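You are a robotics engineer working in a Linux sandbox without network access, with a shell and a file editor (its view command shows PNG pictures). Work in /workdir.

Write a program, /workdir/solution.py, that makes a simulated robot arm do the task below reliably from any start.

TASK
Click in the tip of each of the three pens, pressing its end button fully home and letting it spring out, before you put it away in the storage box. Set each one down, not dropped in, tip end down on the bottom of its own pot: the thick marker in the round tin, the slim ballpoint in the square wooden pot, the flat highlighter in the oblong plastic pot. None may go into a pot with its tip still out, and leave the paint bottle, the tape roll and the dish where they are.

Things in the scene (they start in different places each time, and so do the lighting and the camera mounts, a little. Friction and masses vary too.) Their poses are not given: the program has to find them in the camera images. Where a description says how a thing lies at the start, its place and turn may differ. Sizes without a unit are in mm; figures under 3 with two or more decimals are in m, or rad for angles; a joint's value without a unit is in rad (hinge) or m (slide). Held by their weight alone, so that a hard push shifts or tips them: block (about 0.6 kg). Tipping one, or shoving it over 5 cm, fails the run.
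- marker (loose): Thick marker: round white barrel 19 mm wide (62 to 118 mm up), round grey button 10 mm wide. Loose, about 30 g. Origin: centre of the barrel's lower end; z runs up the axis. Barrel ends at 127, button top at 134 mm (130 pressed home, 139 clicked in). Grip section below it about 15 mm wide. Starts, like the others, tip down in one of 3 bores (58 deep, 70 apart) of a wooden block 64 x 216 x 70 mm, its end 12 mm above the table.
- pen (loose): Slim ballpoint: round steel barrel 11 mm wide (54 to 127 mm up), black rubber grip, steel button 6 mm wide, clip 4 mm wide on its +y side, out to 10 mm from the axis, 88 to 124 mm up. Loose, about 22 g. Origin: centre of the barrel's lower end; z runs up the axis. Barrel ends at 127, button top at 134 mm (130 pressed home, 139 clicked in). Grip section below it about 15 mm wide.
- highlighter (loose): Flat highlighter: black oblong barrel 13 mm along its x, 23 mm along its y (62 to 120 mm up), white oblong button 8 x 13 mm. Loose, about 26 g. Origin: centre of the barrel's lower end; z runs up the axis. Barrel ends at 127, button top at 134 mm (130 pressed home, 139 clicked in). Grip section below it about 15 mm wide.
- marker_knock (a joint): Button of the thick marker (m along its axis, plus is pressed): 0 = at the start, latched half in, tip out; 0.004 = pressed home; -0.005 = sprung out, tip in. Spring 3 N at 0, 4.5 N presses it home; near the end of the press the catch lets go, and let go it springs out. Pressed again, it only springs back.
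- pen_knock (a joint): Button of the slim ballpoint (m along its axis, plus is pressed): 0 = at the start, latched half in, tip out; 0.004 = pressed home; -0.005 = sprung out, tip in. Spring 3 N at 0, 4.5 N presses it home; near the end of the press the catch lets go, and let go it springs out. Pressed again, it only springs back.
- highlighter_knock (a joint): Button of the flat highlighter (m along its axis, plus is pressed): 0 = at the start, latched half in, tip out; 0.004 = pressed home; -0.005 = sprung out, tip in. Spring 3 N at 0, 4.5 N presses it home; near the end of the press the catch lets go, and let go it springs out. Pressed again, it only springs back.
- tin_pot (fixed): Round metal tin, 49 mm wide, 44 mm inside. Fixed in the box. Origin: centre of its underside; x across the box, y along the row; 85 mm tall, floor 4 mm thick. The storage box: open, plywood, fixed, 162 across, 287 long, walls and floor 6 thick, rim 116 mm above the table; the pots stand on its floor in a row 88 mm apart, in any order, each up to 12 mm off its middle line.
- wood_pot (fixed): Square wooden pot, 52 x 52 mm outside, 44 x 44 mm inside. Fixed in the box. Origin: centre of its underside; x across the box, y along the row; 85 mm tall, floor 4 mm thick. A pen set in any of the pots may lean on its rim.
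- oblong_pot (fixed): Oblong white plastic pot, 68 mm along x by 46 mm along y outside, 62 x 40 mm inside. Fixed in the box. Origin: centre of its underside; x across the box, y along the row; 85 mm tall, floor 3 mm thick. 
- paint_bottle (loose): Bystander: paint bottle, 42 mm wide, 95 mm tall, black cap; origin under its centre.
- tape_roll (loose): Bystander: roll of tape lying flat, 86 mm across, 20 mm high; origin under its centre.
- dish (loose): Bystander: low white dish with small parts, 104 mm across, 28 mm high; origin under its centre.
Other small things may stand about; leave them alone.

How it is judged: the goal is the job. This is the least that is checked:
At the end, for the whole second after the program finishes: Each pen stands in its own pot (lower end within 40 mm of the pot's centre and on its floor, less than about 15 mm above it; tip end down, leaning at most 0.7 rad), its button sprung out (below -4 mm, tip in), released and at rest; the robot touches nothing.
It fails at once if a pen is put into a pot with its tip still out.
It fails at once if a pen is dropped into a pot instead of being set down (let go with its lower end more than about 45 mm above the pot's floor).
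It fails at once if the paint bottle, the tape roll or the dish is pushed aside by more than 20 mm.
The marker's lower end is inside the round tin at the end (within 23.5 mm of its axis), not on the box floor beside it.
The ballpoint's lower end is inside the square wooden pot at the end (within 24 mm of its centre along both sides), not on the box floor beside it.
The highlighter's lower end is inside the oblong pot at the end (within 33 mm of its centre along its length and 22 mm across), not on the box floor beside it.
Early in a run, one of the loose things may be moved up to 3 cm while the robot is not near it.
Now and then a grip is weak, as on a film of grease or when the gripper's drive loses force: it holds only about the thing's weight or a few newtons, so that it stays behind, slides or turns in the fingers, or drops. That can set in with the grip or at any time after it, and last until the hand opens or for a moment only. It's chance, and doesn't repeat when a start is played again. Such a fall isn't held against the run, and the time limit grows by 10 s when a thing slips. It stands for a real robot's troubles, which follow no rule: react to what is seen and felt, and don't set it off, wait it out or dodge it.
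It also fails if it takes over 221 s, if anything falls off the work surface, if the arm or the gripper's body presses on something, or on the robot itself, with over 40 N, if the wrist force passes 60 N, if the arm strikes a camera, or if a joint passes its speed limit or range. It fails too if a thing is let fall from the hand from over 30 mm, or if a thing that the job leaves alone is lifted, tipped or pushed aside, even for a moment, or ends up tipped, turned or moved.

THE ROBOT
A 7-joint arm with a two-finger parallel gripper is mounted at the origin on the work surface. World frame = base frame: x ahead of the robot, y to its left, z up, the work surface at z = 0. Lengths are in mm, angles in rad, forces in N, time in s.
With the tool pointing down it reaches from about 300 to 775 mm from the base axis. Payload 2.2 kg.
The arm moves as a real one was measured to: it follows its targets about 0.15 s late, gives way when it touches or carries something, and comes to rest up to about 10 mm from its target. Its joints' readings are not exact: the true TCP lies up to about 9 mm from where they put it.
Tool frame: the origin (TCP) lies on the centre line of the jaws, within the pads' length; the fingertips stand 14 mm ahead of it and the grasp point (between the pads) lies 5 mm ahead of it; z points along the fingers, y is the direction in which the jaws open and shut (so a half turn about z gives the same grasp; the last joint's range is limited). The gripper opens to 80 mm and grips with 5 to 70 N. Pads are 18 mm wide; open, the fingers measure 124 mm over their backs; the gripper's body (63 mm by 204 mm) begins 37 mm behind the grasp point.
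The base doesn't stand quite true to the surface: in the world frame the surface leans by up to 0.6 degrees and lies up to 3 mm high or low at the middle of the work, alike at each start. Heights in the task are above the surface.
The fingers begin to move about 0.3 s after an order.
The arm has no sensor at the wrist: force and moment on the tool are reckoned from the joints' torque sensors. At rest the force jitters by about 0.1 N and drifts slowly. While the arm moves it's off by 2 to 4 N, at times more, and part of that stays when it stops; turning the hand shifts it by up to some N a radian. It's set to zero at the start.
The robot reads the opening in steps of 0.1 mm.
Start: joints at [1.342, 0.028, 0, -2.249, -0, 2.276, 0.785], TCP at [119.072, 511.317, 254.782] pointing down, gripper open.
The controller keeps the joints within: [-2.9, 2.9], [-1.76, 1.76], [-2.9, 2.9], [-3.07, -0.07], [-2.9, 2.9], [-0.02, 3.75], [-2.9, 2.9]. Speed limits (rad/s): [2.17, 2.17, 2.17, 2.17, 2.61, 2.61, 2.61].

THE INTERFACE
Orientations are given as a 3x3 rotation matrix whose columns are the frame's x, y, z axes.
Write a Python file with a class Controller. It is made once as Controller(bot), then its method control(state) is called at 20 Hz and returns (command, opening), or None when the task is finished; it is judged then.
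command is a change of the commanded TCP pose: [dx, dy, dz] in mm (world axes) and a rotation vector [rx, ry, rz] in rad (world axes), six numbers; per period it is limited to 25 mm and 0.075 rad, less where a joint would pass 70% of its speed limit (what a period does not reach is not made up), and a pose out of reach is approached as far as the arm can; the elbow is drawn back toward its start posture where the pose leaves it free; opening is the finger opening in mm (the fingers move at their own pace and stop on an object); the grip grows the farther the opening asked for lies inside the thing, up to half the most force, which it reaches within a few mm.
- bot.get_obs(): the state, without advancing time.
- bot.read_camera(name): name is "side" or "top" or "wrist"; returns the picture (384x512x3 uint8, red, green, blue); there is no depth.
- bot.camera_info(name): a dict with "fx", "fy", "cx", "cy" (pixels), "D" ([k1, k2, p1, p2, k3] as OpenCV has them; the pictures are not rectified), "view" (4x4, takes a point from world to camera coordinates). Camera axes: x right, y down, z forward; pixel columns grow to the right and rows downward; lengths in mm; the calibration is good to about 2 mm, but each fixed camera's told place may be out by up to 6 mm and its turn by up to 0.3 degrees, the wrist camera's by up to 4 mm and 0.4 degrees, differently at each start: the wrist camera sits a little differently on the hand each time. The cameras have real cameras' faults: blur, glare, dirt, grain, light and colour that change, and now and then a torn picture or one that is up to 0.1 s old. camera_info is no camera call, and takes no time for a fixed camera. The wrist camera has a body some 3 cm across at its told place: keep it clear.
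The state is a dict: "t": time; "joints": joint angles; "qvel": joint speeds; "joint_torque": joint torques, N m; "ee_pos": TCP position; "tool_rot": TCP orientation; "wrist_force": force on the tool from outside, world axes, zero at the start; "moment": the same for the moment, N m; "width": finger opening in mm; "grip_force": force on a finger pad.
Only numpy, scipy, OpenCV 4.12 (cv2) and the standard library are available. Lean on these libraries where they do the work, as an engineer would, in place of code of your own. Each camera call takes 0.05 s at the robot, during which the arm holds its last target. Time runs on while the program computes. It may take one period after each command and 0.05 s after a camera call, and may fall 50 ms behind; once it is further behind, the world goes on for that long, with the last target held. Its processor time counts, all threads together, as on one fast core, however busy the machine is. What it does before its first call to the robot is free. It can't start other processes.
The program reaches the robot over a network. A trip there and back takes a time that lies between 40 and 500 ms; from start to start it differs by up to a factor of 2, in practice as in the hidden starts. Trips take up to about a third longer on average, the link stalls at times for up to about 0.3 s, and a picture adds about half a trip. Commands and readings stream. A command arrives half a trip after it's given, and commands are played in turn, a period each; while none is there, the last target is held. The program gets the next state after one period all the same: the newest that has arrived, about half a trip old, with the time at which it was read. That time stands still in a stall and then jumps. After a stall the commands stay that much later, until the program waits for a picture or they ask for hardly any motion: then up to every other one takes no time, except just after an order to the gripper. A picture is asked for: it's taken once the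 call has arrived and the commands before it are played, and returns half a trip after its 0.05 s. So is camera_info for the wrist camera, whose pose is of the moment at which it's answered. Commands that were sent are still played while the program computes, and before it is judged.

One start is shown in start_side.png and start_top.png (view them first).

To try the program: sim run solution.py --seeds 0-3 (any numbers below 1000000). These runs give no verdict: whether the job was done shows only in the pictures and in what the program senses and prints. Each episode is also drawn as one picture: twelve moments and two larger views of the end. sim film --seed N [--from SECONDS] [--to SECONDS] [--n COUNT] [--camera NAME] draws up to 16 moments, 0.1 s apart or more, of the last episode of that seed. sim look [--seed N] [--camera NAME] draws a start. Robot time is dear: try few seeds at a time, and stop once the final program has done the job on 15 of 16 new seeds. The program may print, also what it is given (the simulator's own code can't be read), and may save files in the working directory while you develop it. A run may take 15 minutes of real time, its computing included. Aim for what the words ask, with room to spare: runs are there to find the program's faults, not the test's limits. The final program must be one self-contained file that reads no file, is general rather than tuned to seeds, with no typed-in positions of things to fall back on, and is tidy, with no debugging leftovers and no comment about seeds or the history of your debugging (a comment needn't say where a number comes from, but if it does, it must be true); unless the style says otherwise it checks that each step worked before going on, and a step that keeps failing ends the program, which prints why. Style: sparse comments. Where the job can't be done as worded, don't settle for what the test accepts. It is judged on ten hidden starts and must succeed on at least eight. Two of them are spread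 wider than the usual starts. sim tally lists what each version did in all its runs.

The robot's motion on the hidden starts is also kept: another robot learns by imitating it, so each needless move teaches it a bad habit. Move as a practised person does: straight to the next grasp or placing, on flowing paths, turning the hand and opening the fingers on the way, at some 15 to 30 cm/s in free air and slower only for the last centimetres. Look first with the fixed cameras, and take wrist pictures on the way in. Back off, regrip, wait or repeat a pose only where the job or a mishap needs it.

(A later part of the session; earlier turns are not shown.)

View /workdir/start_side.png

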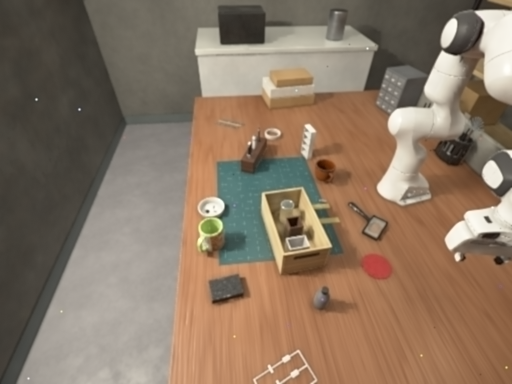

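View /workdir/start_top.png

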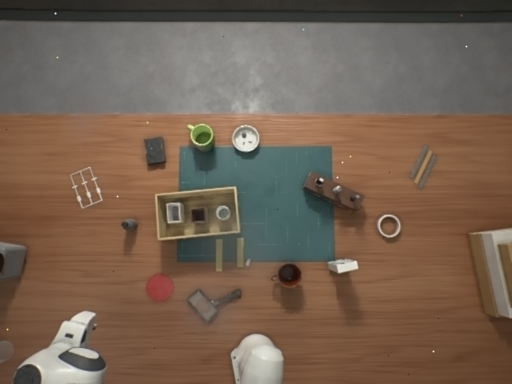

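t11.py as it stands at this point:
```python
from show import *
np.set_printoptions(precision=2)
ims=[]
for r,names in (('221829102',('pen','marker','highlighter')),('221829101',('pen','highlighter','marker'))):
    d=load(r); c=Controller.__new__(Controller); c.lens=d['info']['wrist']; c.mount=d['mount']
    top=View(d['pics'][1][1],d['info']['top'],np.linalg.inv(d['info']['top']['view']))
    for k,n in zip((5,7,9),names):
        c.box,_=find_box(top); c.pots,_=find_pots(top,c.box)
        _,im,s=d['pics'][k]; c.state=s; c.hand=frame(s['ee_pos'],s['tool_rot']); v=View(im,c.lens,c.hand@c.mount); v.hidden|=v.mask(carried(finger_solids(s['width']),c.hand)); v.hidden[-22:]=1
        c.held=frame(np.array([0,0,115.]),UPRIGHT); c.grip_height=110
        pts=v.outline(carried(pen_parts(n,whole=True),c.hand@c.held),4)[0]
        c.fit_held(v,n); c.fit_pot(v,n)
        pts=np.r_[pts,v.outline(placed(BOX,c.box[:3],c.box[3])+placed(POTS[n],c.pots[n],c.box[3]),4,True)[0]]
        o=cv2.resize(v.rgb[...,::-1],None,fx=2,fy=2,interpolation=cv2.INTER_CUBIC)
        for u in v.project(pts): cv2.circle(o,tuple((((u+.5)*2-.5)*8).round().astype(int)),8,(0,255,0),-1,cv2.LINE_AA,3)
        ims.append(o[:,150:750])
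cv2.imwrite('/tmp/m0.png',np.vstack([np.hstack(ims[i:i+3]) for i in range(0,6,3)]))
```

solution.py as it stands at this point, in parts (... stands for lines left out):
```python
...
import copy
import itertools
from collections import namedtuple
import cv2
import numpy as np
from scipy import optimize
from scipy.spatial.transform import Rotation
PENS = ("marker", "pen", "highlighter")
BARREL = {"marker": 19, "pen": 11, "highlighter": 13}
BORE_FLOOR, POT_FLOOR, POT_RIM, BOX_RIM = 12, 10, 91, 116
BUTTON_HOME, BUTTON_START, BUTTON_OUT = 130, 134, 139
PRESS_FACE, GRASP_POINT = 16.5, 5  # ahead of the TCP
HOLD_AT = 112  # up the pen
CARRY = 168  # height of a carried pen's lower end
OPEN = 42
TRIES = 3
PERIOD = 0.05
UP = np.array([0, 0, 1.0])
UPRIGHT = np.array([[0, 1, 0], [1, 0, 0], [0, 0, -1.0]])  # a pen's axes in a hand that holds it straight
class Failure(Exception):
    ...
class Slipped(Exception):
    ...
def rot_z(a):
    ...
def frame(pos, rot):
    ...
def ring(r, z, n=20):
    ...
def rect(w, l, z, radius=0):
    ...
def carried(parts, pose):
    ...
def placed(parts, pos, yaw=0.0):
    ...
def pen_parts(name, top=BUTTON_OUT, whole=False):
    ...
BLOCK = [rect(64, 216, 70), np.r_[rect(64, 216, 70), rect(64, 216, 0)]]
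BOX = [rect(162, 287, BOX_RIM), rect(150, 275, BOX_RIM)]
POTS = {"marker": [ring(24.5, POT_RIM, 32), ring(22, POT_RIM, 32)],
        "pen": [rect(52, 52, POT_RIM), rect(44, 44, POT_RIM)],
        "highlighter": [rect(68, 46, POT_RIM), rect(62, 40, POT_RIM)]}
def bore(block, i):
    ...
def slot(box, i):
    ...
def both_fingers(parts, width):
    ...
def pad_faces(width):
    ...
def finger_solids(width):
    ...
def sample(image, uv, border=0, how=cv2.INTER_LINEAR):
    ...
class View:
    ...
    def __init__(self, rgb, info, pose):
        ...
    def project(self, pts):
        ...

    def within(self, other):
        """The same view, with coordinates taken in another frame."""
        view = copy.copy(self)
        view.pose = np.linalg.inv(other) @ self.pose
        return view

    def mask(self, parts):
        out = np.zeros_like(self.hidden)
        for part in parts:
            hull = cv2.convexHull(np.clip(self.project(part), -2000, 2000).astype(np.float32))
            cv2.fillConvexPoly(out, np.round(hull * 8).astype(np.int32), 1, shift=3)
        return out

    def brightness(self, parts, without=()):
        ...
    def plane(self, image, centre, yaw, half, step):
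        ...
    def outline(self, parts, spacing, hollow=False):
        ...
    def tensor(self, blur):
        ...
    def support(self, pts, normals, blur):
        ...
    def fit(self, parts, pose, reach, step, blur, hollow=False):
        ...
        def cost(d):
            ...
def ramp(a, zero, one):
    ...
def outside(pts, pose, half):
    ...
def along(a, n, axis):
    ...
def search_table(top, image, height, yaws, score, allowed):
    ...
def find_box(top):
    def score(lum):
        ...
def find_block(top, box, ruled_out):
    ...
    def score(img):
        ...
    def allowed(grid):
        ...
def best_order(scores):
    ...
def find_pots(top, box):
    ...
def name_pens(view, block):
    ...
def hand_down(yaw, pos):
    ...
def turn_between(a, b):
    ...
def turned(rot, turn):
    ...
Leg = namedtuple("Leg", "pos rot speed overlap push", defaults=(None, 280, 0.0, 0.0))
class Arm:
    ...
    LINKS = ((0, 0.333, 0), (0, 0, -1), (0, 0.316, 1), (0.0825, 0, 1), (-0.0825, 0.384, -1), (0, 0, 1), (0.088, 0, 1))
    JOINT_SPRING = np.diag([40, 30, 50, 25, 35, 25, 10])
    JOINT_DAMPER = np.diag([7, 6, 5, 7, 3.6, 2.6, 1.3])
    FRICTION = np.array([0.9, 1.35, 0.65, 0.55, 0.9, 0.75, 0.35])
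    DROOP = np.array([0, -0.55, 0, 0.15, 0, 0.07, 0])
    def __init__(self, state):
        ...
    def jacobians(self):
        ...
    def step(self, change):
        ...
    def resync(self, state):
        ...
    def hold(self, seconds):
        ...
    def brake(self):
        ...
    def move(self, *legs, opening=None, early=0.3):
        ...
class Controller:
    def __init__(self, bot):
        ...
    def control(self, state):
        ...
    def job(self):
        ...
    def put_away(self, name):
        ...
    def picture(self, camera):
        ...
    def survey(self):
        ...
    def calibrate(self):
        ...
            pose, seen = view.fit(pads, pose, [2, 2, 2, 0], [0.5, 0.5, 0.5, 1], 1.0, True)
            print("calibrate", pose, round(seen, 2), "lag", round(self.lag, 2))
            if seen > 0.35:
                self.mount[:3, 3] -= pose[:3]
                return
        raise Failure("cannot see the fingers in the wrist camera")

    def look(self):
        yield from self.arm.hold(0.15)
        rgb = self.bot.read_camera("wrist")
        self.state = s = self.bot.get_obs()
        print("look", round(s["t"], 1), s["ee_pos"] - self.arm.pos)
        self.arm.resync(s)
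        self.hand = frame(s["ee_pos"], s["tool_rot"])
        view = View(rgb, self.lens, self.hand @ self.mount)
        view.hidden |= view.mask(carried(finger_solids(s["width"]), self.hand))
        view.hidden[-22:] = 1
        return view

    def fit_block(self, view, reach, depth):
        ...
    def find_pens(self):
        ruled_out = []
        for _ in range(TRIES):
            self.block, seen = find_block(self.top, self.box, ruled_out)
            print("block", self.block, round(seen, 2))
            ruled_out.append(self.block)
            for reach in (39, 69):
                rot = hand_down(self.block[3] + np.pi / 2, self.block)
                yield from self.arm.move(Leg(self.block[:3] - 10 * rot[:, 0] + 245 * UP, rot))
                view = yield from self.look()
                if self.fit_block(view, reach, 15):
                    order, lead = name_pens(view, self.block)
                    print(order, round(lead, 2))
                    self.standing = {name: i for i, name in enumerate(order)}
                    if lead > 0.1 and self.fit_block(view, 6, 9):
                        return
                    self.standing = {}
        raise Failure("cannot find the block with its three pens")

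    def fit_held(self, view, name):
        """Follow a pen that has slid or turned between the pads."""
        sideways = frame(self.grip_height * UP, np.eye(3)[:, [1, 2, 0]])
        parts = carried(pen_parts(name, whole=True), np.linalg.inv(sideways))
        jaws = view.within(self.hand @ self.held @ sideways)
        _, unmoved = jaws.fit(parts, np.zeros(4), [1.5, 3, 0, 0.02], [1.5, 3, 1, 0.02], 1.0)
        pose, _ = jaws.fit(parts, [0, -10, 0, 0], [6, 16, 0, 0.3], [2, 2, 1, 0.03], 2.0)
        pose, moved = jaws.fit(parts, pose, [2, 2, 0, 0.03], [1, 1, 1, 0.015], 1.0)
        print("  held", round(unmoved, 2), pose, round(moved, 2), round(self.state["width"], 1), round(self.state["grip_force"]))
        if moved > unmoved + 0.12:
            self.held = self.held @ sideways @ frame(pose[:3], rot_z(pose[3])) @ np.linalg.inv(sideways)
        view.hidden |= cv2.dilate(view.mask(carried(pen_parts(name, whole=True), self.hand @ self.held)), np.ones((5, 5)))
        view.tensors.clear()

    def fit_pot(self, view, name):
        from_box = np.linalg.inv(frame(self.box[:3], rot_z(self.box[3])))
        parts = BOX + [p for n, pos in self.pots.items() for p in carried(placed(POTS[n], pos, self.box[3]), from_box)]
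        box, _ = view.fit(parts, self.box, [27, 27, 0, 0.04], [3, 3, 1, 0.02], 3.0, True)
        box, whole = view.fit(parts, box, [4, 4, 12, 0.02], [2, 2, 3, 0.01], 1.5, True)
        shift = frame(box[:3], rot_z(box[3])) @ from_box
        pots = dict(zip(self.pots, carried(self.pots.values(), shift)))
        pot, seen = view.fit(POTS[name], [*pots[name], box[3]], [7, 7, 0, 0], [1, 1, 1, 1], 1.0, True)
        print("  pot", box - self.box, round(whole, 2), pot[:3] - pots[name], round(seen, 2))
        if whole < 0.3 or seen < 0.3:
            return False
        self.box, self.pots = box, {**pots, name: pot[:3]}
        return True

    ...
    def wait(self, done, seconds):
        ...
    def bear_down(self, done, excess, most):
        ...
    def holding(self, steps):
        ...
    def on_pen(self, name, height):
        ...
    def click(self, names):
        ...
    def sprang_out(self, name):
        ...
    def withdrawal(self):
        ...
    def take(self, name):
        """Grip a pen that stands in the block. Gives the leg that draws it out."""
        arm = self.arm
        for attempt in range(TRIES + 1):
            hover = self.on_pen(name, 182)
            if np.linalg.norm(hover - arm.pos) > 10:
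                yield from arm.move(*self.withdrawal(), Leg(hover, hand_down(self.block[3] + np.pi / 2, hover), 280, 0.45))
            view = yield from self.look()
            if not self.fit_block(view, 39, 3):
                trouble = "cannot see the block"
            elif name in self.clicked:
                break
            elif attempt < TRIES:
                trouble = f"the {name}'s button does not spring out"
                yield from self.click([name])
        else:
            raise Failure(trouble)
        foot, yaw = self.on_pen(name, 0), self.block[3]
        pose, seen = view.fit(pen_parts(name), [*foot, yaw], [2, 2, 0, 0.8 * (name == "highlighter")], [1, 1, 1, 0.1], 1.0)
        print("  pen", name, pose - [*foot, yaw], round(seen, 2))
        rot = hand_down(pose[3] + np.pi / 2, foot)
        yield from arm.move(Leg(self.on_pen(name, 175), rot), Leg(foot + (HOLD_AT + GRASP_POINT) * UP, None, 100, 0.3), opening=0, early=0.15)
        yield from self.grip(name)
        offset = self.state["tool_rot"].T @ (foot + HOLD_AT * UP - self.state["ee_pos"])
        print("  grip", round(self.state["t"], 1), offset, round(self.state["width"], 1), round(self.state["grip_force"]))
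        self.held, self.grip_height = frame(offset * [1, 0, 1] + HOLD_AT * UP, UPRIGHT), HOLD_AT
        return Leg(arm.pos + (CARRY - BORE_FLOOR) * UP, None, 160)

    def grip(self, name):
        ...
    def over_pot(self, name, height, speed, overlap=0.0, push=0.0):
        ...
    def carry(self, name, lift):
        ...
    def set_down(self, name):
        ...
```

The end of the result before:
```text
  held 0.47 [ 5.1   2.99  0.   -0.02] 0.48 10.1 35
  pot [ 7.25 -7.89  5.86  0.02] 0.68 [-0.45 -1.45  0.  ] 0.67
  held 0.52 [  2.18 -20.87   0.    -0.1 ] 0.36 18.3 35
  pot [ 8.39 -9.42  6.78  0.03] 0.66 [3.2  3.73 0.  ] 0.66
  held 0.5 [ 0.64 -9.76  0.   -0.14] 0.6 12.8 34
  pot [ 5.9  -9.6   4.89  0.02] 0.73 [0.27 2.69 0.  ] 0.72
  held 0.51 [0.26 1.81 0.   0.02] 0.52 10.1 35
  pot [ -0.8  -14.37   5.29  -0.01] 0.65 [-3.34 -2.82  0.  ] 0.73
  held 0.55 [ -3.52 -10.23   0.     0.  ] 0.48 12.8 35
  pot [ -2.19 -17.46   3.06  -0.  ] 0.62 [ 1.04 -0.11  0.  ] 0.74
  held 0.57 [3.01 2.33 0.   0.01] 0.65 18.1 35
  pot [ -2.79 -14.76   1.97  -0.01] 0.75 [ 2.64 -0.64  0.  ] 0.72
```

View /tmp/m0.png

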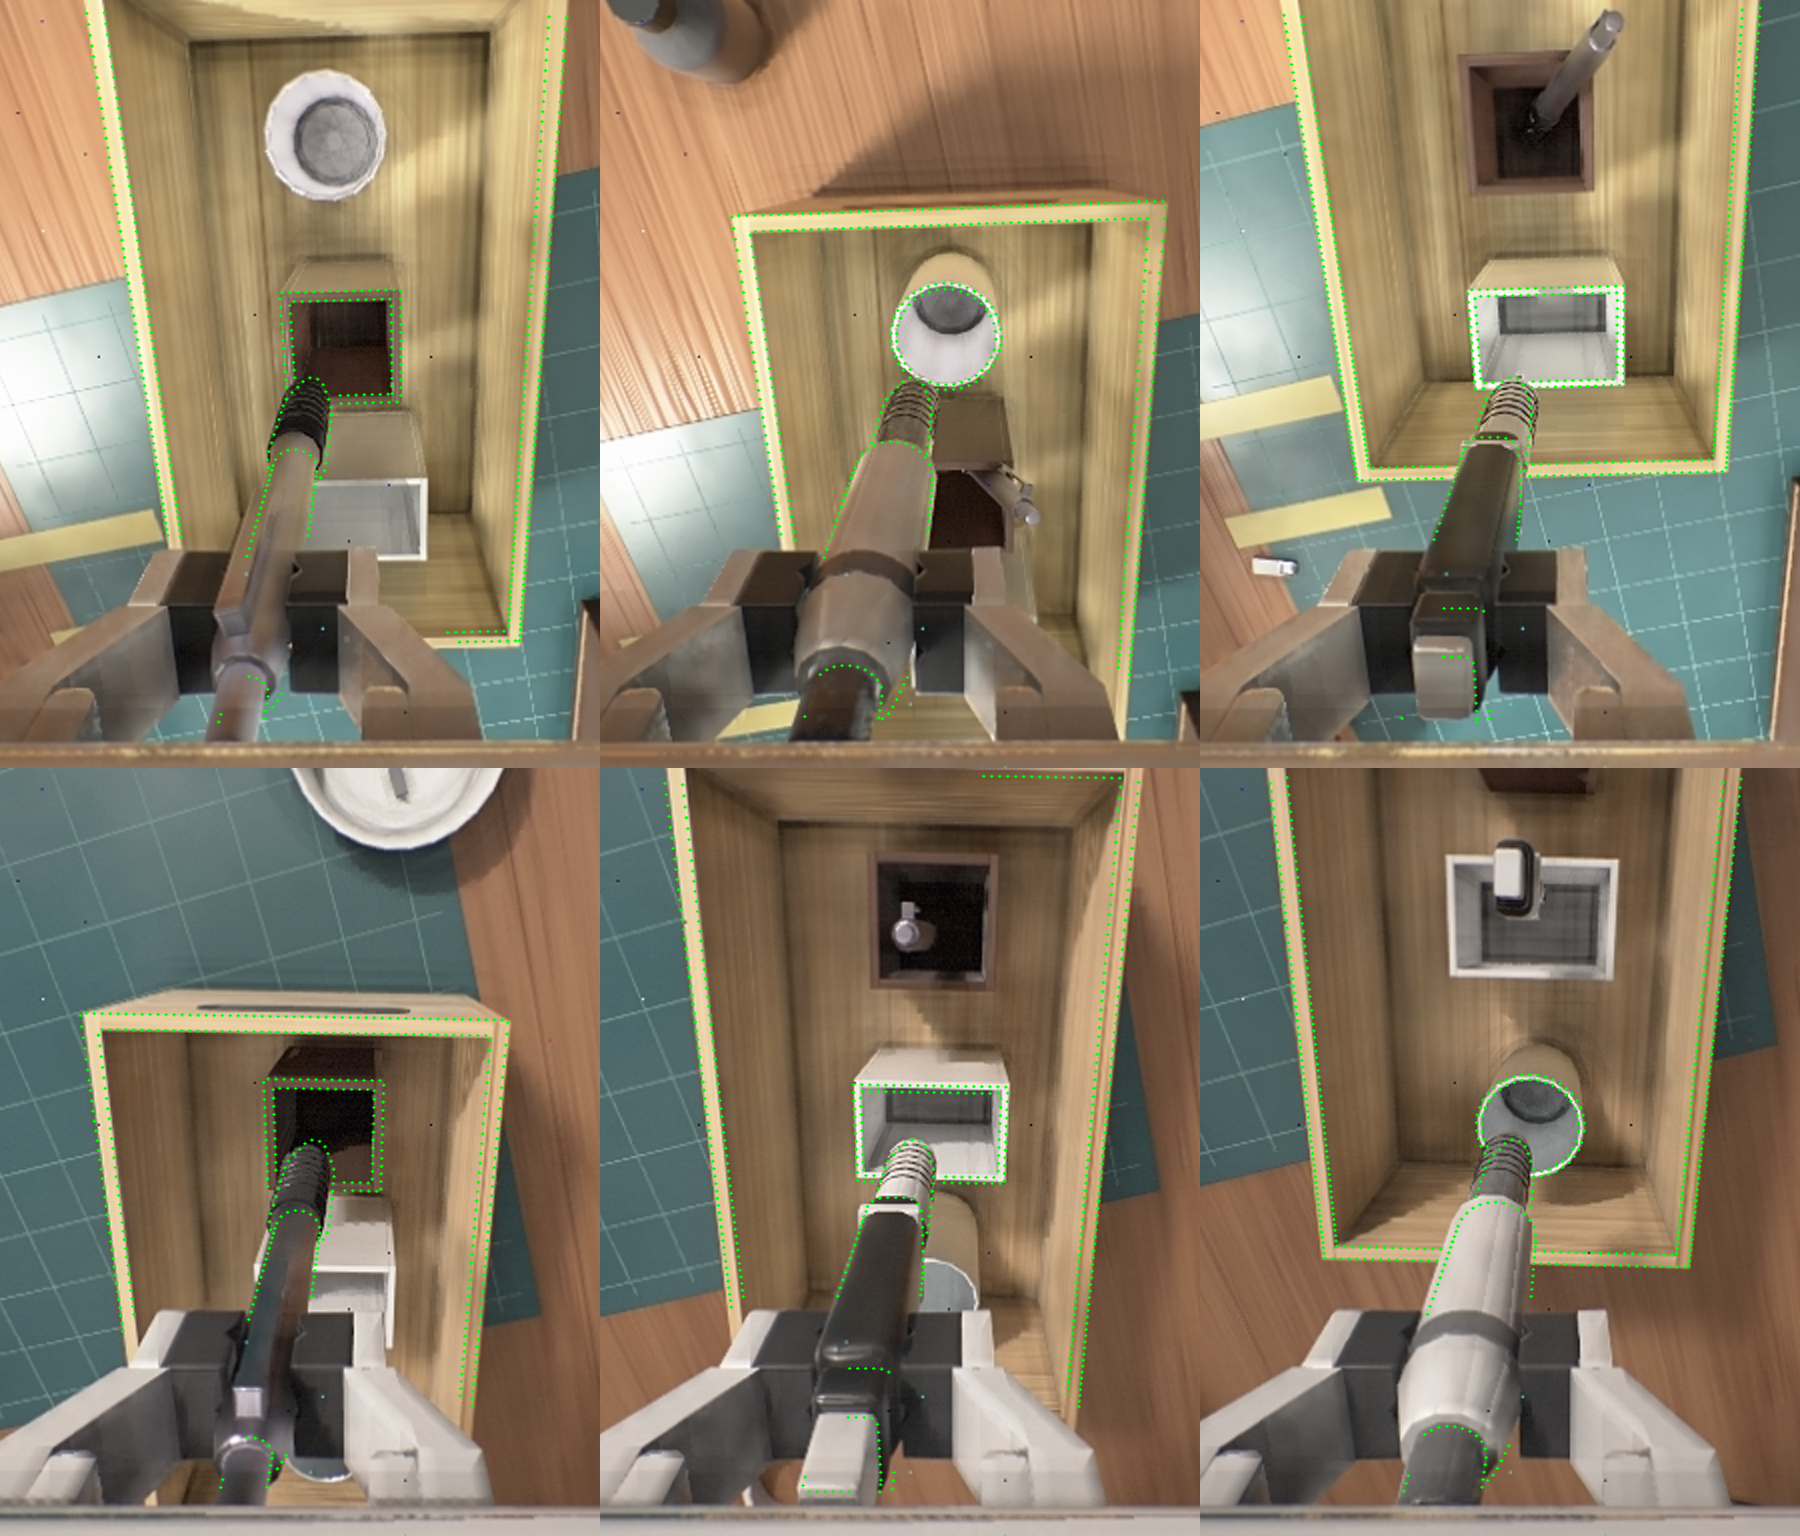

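```bash
cd /workdir; python3 - <<'E'
s=open('solution.py').read()
def rep(a,b):
    global s
    assert s.count(a)==1,a
    s=s.replace(a,b)
rep('''        view.hidden |= view.mask(carried(finger_solids(s["width"]), self.hand))
        view.hidden[-22:] = 1
        return view''','''        view.hidden[-22:] = 1  # the gripper's body
        return view.without(carried(finger_solids(s["width"]), self.hand)) if hide_fingers else view''')
rep("def look(self):","def look(self, hide_fingers=True):")
rep('''    def mask(self, parts):''','''    def without(self, parts):
        view = copy.copy(self)
        view.hidden, view.tensors = self.hidden | cv2.dilate(self.mask(parts), np.ones((3, 3))), {}
        return view

    def mask(self, parts):''')
rep('''        view.hidden |= cv2.dilate(view.mask(carried(pen_parts(name, whole=True), self.hand @ self.held)), np.ones((5, 5)))
        view.tensors.clear()
''','')
rep('''    def fit_pot(self, view, name):
''','''    def fit_pot(self, view, name):
        view = view.without(carried(finger_solids(self.state["width"]) + carried(pen_parts(name, whole=True), self.held), self.hand))
''')
rep('''            view = yield from self.look()
            if self.state["width"] < 3:''','''            view = yield from self.look(hide_fingers=False)
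            if self.state["width"] < 3:''')
rep("unmoved + 0.12","unmoved + 0.15")
open('solution.py','w').write(s)
E
sed -i "s/ v.hidden|=v.mask(carried(finger_solids(s\['width'\]),c.hand));//" t11.py; python3 t11.py | grep held;  cat solution.py hook.py > dev.py; sim run dev.py --seeds 4-7
```

```text
  held 0.4 [ 7.95  0.35  0.   -0.06] 0.44 10.1 35
  held 0.48 [ 0.82 -2.08  0.   -0.03] 0.49 18.3 35
  held 0.4 [ 0.85 -9.48  0.   -0.14] 0.51 12.8 34
  held 0.46 [  3.45 -13.94   0.    -0.13] 0.4 10.1 35
  held 0.48 [ 1.25 -0.43  0.   -0.13] 0.4 12.8 35
  held 0.57 [2.24 1.25 0.   0.01] 0.61 18.1 35
seed 4: ran (59.41 s, 1.43 s of it while the program computed)
  peaks (forces smoothed over 0.04 s; joint_speed as a share of its limit): {'wrist_N': 7.67, 'joint_speed': 0.44}
  printed:
    data/r110945109.pkl
    survey [572.09 255.61   0.    -0.22] 0.13 ['highlighter', 'pen', 'marker'] 0.66
    calibrate [-0.76 -0.57  1.6   0.  ] 0.66 lag 0.61
    block [687.12 -89.91   0.    -0.17] 1.17
    look 6.4 [ 3.12  0.33 -2.31]
      block [ 695.15 -103.75    4.55   -0.17] 0.74
    ('highlighter', 'marker', 'pen') 0.69
      block [ 695.34 -103.34    5.25   -0.17] 0.69
      click highlighter [-0.43  0.56 -2.13] max 3.1 1.3:1.6 2.5:1.5 3.6:0.0 5.4:1.1 8.1:0.3 11.0:0.0
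      click marker [-2.83  1.11 -3.29] max 4.7 1.4:1.7 3.2:1.5 4.0:1.4 6.8:1.1 12.4:0.0
      click pen [-1.9   1.87 -2.76] max 3.5 1.9:1.7 5.4:1.3 7.9:1.0 11.3:0.0
    look 18.1 [-0.98  1.84  1.52]
      block [ 696.72 -102.24    4.58   -0.18] 0.57
      pen pen [-0.01  0.73  0.    0.  ] 0.51
      grip 20.2 [-0.56  1.03  4.97] 10.5 10
    look 23.5 [-0.27  0.39 -0.54]
      held 0.43 [ 6.84 -4.13  0.   -0.08] 0.44 10.1 35
      pot [ 7.31 -7.45  6.21  0.02] 0.68 [-0.48 -1.97  0.  ] 0.68
      seat 26.2 [-1.34 -0.34 -1.22] True 8.1 3.8261011758950016
    look 30.1 [ 1.41  1.09 -0.41]
      block [ 696.76 -101.93    4.99   -0.17] 0.67
      pen marker [-0.28  0.16  0.    0.  ] 0.61
      grip 32.1 [-0.73  1.08  4.58] 18.1 35
    look 35.9 [ 0.67  0.14 -0.91]
      held 0.45 [ 0.9  -2.1   0.   -0.03] 0.44 18.1 35
      pot [ 1.09 -1.97  1.21  0.  ] 0.7 [2.24 3.95 0.  ] 0.67
      seat 38.2 [-1.16 -0.56 -0.12] True 5.4 4.098559931271583
    look 42.8 [ 1.36  1.65 -0.42]
      block [ 695.42 -102.53    4.69   -0.17] 0.63
      click highlighter [-2.18  1.38 -3.39] max 3.8 2.1:1.6 4.3:1.4 7.3:1.1 11.5:0.0
    look 47.6 [-1.02  1.65  1.43]
      block [ 695.81 -101.7     4.22   -0.17] 0.68
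      pen highlighter [ 0.05  0.    0.   -0.  ] 0.63
      grip 49.6 [-1.07  1.11  4.9 ] 12.8 35
    look 53.0 [-0.63  0.32 -0.65]
      held 0.46 [ 2.24 -0.    0.   -0.02] 0.49 12.8 35
      pot [-1.64  0.51 -0.46 -0.01] 0.73 [-0.21  2.07  0.  ] 0.75
      seat 56.0 [-2.82  0.22 -3.3 ] True 9.4 3.932386814188304
    All three pens are clicked in and put away.
seed 5: ran (52.4 s, 1.33 s of it while the program computed)
  peaks (forces smoothed over 0.04 s; joint_speed as a share of its limit): {'wrist_N': 9.25, 'joint_speed': 0.47}
  printed:
    data/r112193277.pkl
    survey [ 658.9  -199.57    0.     -0.26] 0.08 ['marker', 'highlighter', 'pen'] 0.51
    calibrate [1.75 0.32 0.21 0.  ] 0.7 lag 0.49
    block [417.36 280.56   0.    -0.17] 1.3
    look 4.3 [ 2.23  1.08 -1.13]
      block [421.13 276.7    3.12  -0.19] 0.83
    ('pen', 'highlighter', 'marker') 0.53
      block [420.78 276.67   3.95  -0.19] 0.73
      click marker [-0.12 -0.92 -1.04] max 3.5 1.6:1.7 3.3:1.5 5.9:1.2 8.0:1.0 10.7:0.0
      click highlighter [-1.14 -1.28 -1.81] max 3.7 2.6:1.6 4.7:1.3 7.3:1.0 10.3:0.0 12.7:0.0
      click pen [-1.79 -0.67 -2.82] max 3.7 2.8:1.5 5.1:1.2 7.3:0.9 10.8:0.0
    look 14.9 [-0.86  0.23  2.17]
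      block [419.51 277.02   1.68  -0.19] 0.68
      pen pen [0.06 0.34 0.   0.  ] 0.47
      grip 17.1 [-0.36 -0.01  4.33] 10.1 35
    look 20.7 [ 3.44  0.18 -1.2 ]
      held 0.56 [ 7.6  -9.45  0.   -0.17] 0.46 10.1 35
      pot [ -0.72 -14.02   5.34  -0.01] 0.65 [-3.28 -2.87  0.  ] 0.71
      seat 23.4 [-2.85  1.21 -2.69] True 8.8 5.093171104147885
    look 27.5 [-0.38 -0.16  0.32]
      block [421.   277.01   4.01  -0.19] 0.74
      pen highlighter [-0.15 -0.49  0.   -0.  ] 0.57
      grip 29.6 [-0.68  0.56  4.4 ] 12.8 35
    look 33.6 [ 2.81  0.13 -1.29]
      held 0.47 [ -1.51 -11.64   0.    -0.07] 0.4 12.8 35
      pot [-1.04 -0.93 -2.21  0.  ] 0.73 [ 0.75 -0.66  0.  ] 0.73
      seat 35.8 [-1.78  1.43 -0.71] True 5.6 5.09503925309548
    look 40.6 [ 0.74  0.57 -0.83]
      block [421.47 276.61   4.28  -0.18] 0.8
      pen marker [-0.2  -0.13  0.    0.  ] 0.83
      grip 42.5 [-0.35  0.43  4.37] 18.3 35
    look 46.9 [ 2.74  0.02 -1.7 ]
      held 0.63 [ 1.1   1.05  0.   -0.01] 0.64 18.1 35
      pot [-1.27  0.82 -0.86 -0.01] 0.8 [ 2.97 -0.9   0.  ] 0.74
      seat 49.1 [-1.77  1.51 -0.38] True 5.2 5.126759991981859
    All three pens are clicked in and put away.
seed 6: ran (61.2 s, 1.44 s of it while the program computed)
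  peaks (forces smoothed over 0.04 s; joint_speed as a share of its limit): {'wrist_N': 9.12, 'joint_speed': 0.34}
  printed:
    data/r108183127.pkl
    survey [467.36 236.73   0.    -0.09] 0.14 ['marker', 'pen', 'highlighter'] 0.52
    calibrate [-0.94  0.6  -4.61  0.  ] 0.61 lag 0.75
    block [ 496.57 -126.06    0.     -0.03] 1.26
    look 6.7 [ 1.56 -1.09 -1.7 ]
      block [ 497.39 -134.49    0.1    -0.04] 0.69
    ('pen', 'marker', 'highlighter') 0.6
      block [ 497.58 -134.84    0.03   -0.04] 0.64
      click pen [ 0.72  0.42 -0.78] max 3.8 1.1:1.7 2.0:1.6 3.2:1.5 4.7:1.3 6.3:1.2 7.2:1.1 9.2:0.0 12.2:0.0
      click marker [-1.47  1.44 -0.3 ] max 4.1 1.8:1.6 3.4:1.4 5.5:1.2 7.9:0.9 10.6:0.0
      click highlighter [-1.15  2.39 -0.7 ] max 3.8 1.6:1.7 3.4:1.5 4.5:1.4 4.5:1.4 4.5:1.4
    look 18.3 [-0.97  2.3   2.16]
      block [ 499.59 -134.71    2.27   -0.05] 0.59
      click highlighter [-1.08  1.67 -3.01] max 4.1 1.1:1.8 2.3:1.7 4.4:1.4 8.2:1.0 12.0:0.0
    look 24.2 [-1.02  1.36  2.13]
      block [ 499.15 -134.43    1.78   -0.04] 0.6
      pen highlighter [-0.1   0.22  0.    0.  ] 0.58
      grip 26.4 [-1.38  0.28  4.35] 12.8 35
    look 30.1 [ 0.82  1.78 -1.34]
      held 0.45 [  0.3  -10.14   0.    -0.11] 0.42 12.8 35
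      pot [ 7.58 -6.13  4.15 -0.01] 0.66 [-2.02  3.75  0.  ] 0.78
      seat 32.5 [-0.86 -0.24 -0.13] True 4.7 5.795567342797528
    look 37.0 [ 1.15  0.31 -1.56]
      block [ 498.36 -134.49    1.8    -0.04] 0.65
      pen marker [-0.14 -0.37  0.    0.  ] 0.61
      grip 39.1 [-1.03  0.32  4.26] 18.1 35
    look 42.4 [-2.28  1.52 -0.87]
      held 0.5 [  3.11 -14.43   0.    -0.11] 0.33 18.1 35
      pot [-2.27  0.35  0.08 -0.01] 0.68 [-0.44  1.46  0.  ] 0.73
      seat 44.9 [-1.58  0.71 -0.99] True 5.2 3.651995269552044
    look 49.2 [ 1.14  0.42 -0.69]
      block [ 497.29 -133.96    2.02   -0.04] 0.65
      pen pen [ 0.06 -0.05  0.    0.  ] 0.51
      grip 51.4 [-1.27  0.27  4.52] 10.1 35
    look 55.3 [ 0.49  2.05 -0.88]
      held 0.44 [  1.11 -14.97   0.    -0.09] 0.43 10.1 35
      pot [0.72 0.07 0.54 0.  ] 0.66 [-2.36  0.52  0.  ] 0.6
      seat 57.6 [-0.81  0.54  0.15] True 4.4 6.231305049743598
    All three pens are clicked in and put away.
seed 7: ran (52.19 s, 1.37 s of it while the program computed)
  peaks (forces smoothed over 0.04 s; joint_speed as a share of its limit): {'wrist_N': 8.95, 'joint_speed': 0.3}
  printed:
    data/r112393417.pkl
    survey [ 533.46 -144.33    0.      0.17] 0.16 ['pen', 'highlighter', 'marker'] 0.62
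    calibrate [-1.19 -1.78 -2.63  0.  ] 0.66 lag 0.57
    block [554.95 202.17   0.     0.1 ] 1.28
    look 5.1 [ 1.92  0.54 -1.47]
      block [561.54 194.83   5.02   0.14] 0.76
    ('marker', 'highlighter', 'pen') 0.69
      block [561.39 195.07   5.17   0.13] 0.69
      click pen [-0.41 -0.47 -1.75] max 3.3 1.6:1.7 3.2:1.5 5.6:1.3 7.2:1.1 10.6:0.0
      click highlighter [-2.08 -0.75 -2.57] max 3.9 2.4:1.6 3.8:1.5 7.3:1.1 8.9:0.9
      click marker [-2.   -0.15 -3.17] max 4.1 2.4:1.6 4.7:1.4 6.0:1.2 9.2:0.9
    look 17.1 [-0.98  0.68  1.83]
      block [560.34 198.16   5.18   0.13] 0.67
      pen marker [-0.09  0.09  0.    0.  ] 0.68
      grip 19.2 [-0.36  0.21  4.63] 18.1 35
    look 21.9 [-0.98  0.97 -0.55]
      held 0.51 [ 0.   -2.71  0.   -0.02] 0.5 18.1 35
      pot [ 1.14 -5.82  3.12  0.02] 0.7 [ 3.65 -0.94  0.  ] 0.67
      seat 24.2 [-1.37  1.35 -0.41] True 5.0 4.202097117630488
    look 27.6 [ 1.02  1.72 -0.53]
      block [561.51 197.11   5.27   0.13] 0.67
      pen highlighter [-0.73  0.42  0.   -0.19] 0.65
      grip 29.9 [-1.51  0.9   4.65] 12.8 35
    look 33.4 [ 0.79  1.02 -1.78]
      held 0.48 [ 1.28 -8.86  0.   -0.11] 0.43 12.8 35
      pot [-1.95 -2.64  0.74  0.  ] 0.7 [ 0.03 -0.85  0.  ] 0.73
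      seat 36.3 [-3.09  2.26 -2.99] True 9.8 4.566210942067499
    look 40.3 [ 1.05  1.49 -0.65]
      block [562.57 198.35   5.27   0.14] 0.68
      pen pen [-1.41  0.31  0.    0.  ] 0.47
      grip 42.4 [-0.74  0.43  4.53] 10.1 35
    look 46.6 [ 1.06  1.19 -1.25]
      held 0.43 [ 6.69 -3.17  0.   -0.1 ] 0.47 10.1 35
      pot [-1.66 -0.67 -3.45 -0.01] 0.71 [-0.65  0.95  0.  ] 0.67
      seat 48.8 [-0.77  2.23  0.79] True 4.3 6.409502490989342
    All three pens are clicked in and put away.
seed 4 drawn, picture: /workdir/pics/film_11_4.png
seed 5 drawn, picture: /workdir/pics/film_11_5.png
seed 6 drawn, picture: /workdir/pics/film_11_6.png
seed 7 drawn, picture: /workdir/pics/film_11_7.png
4 run
```

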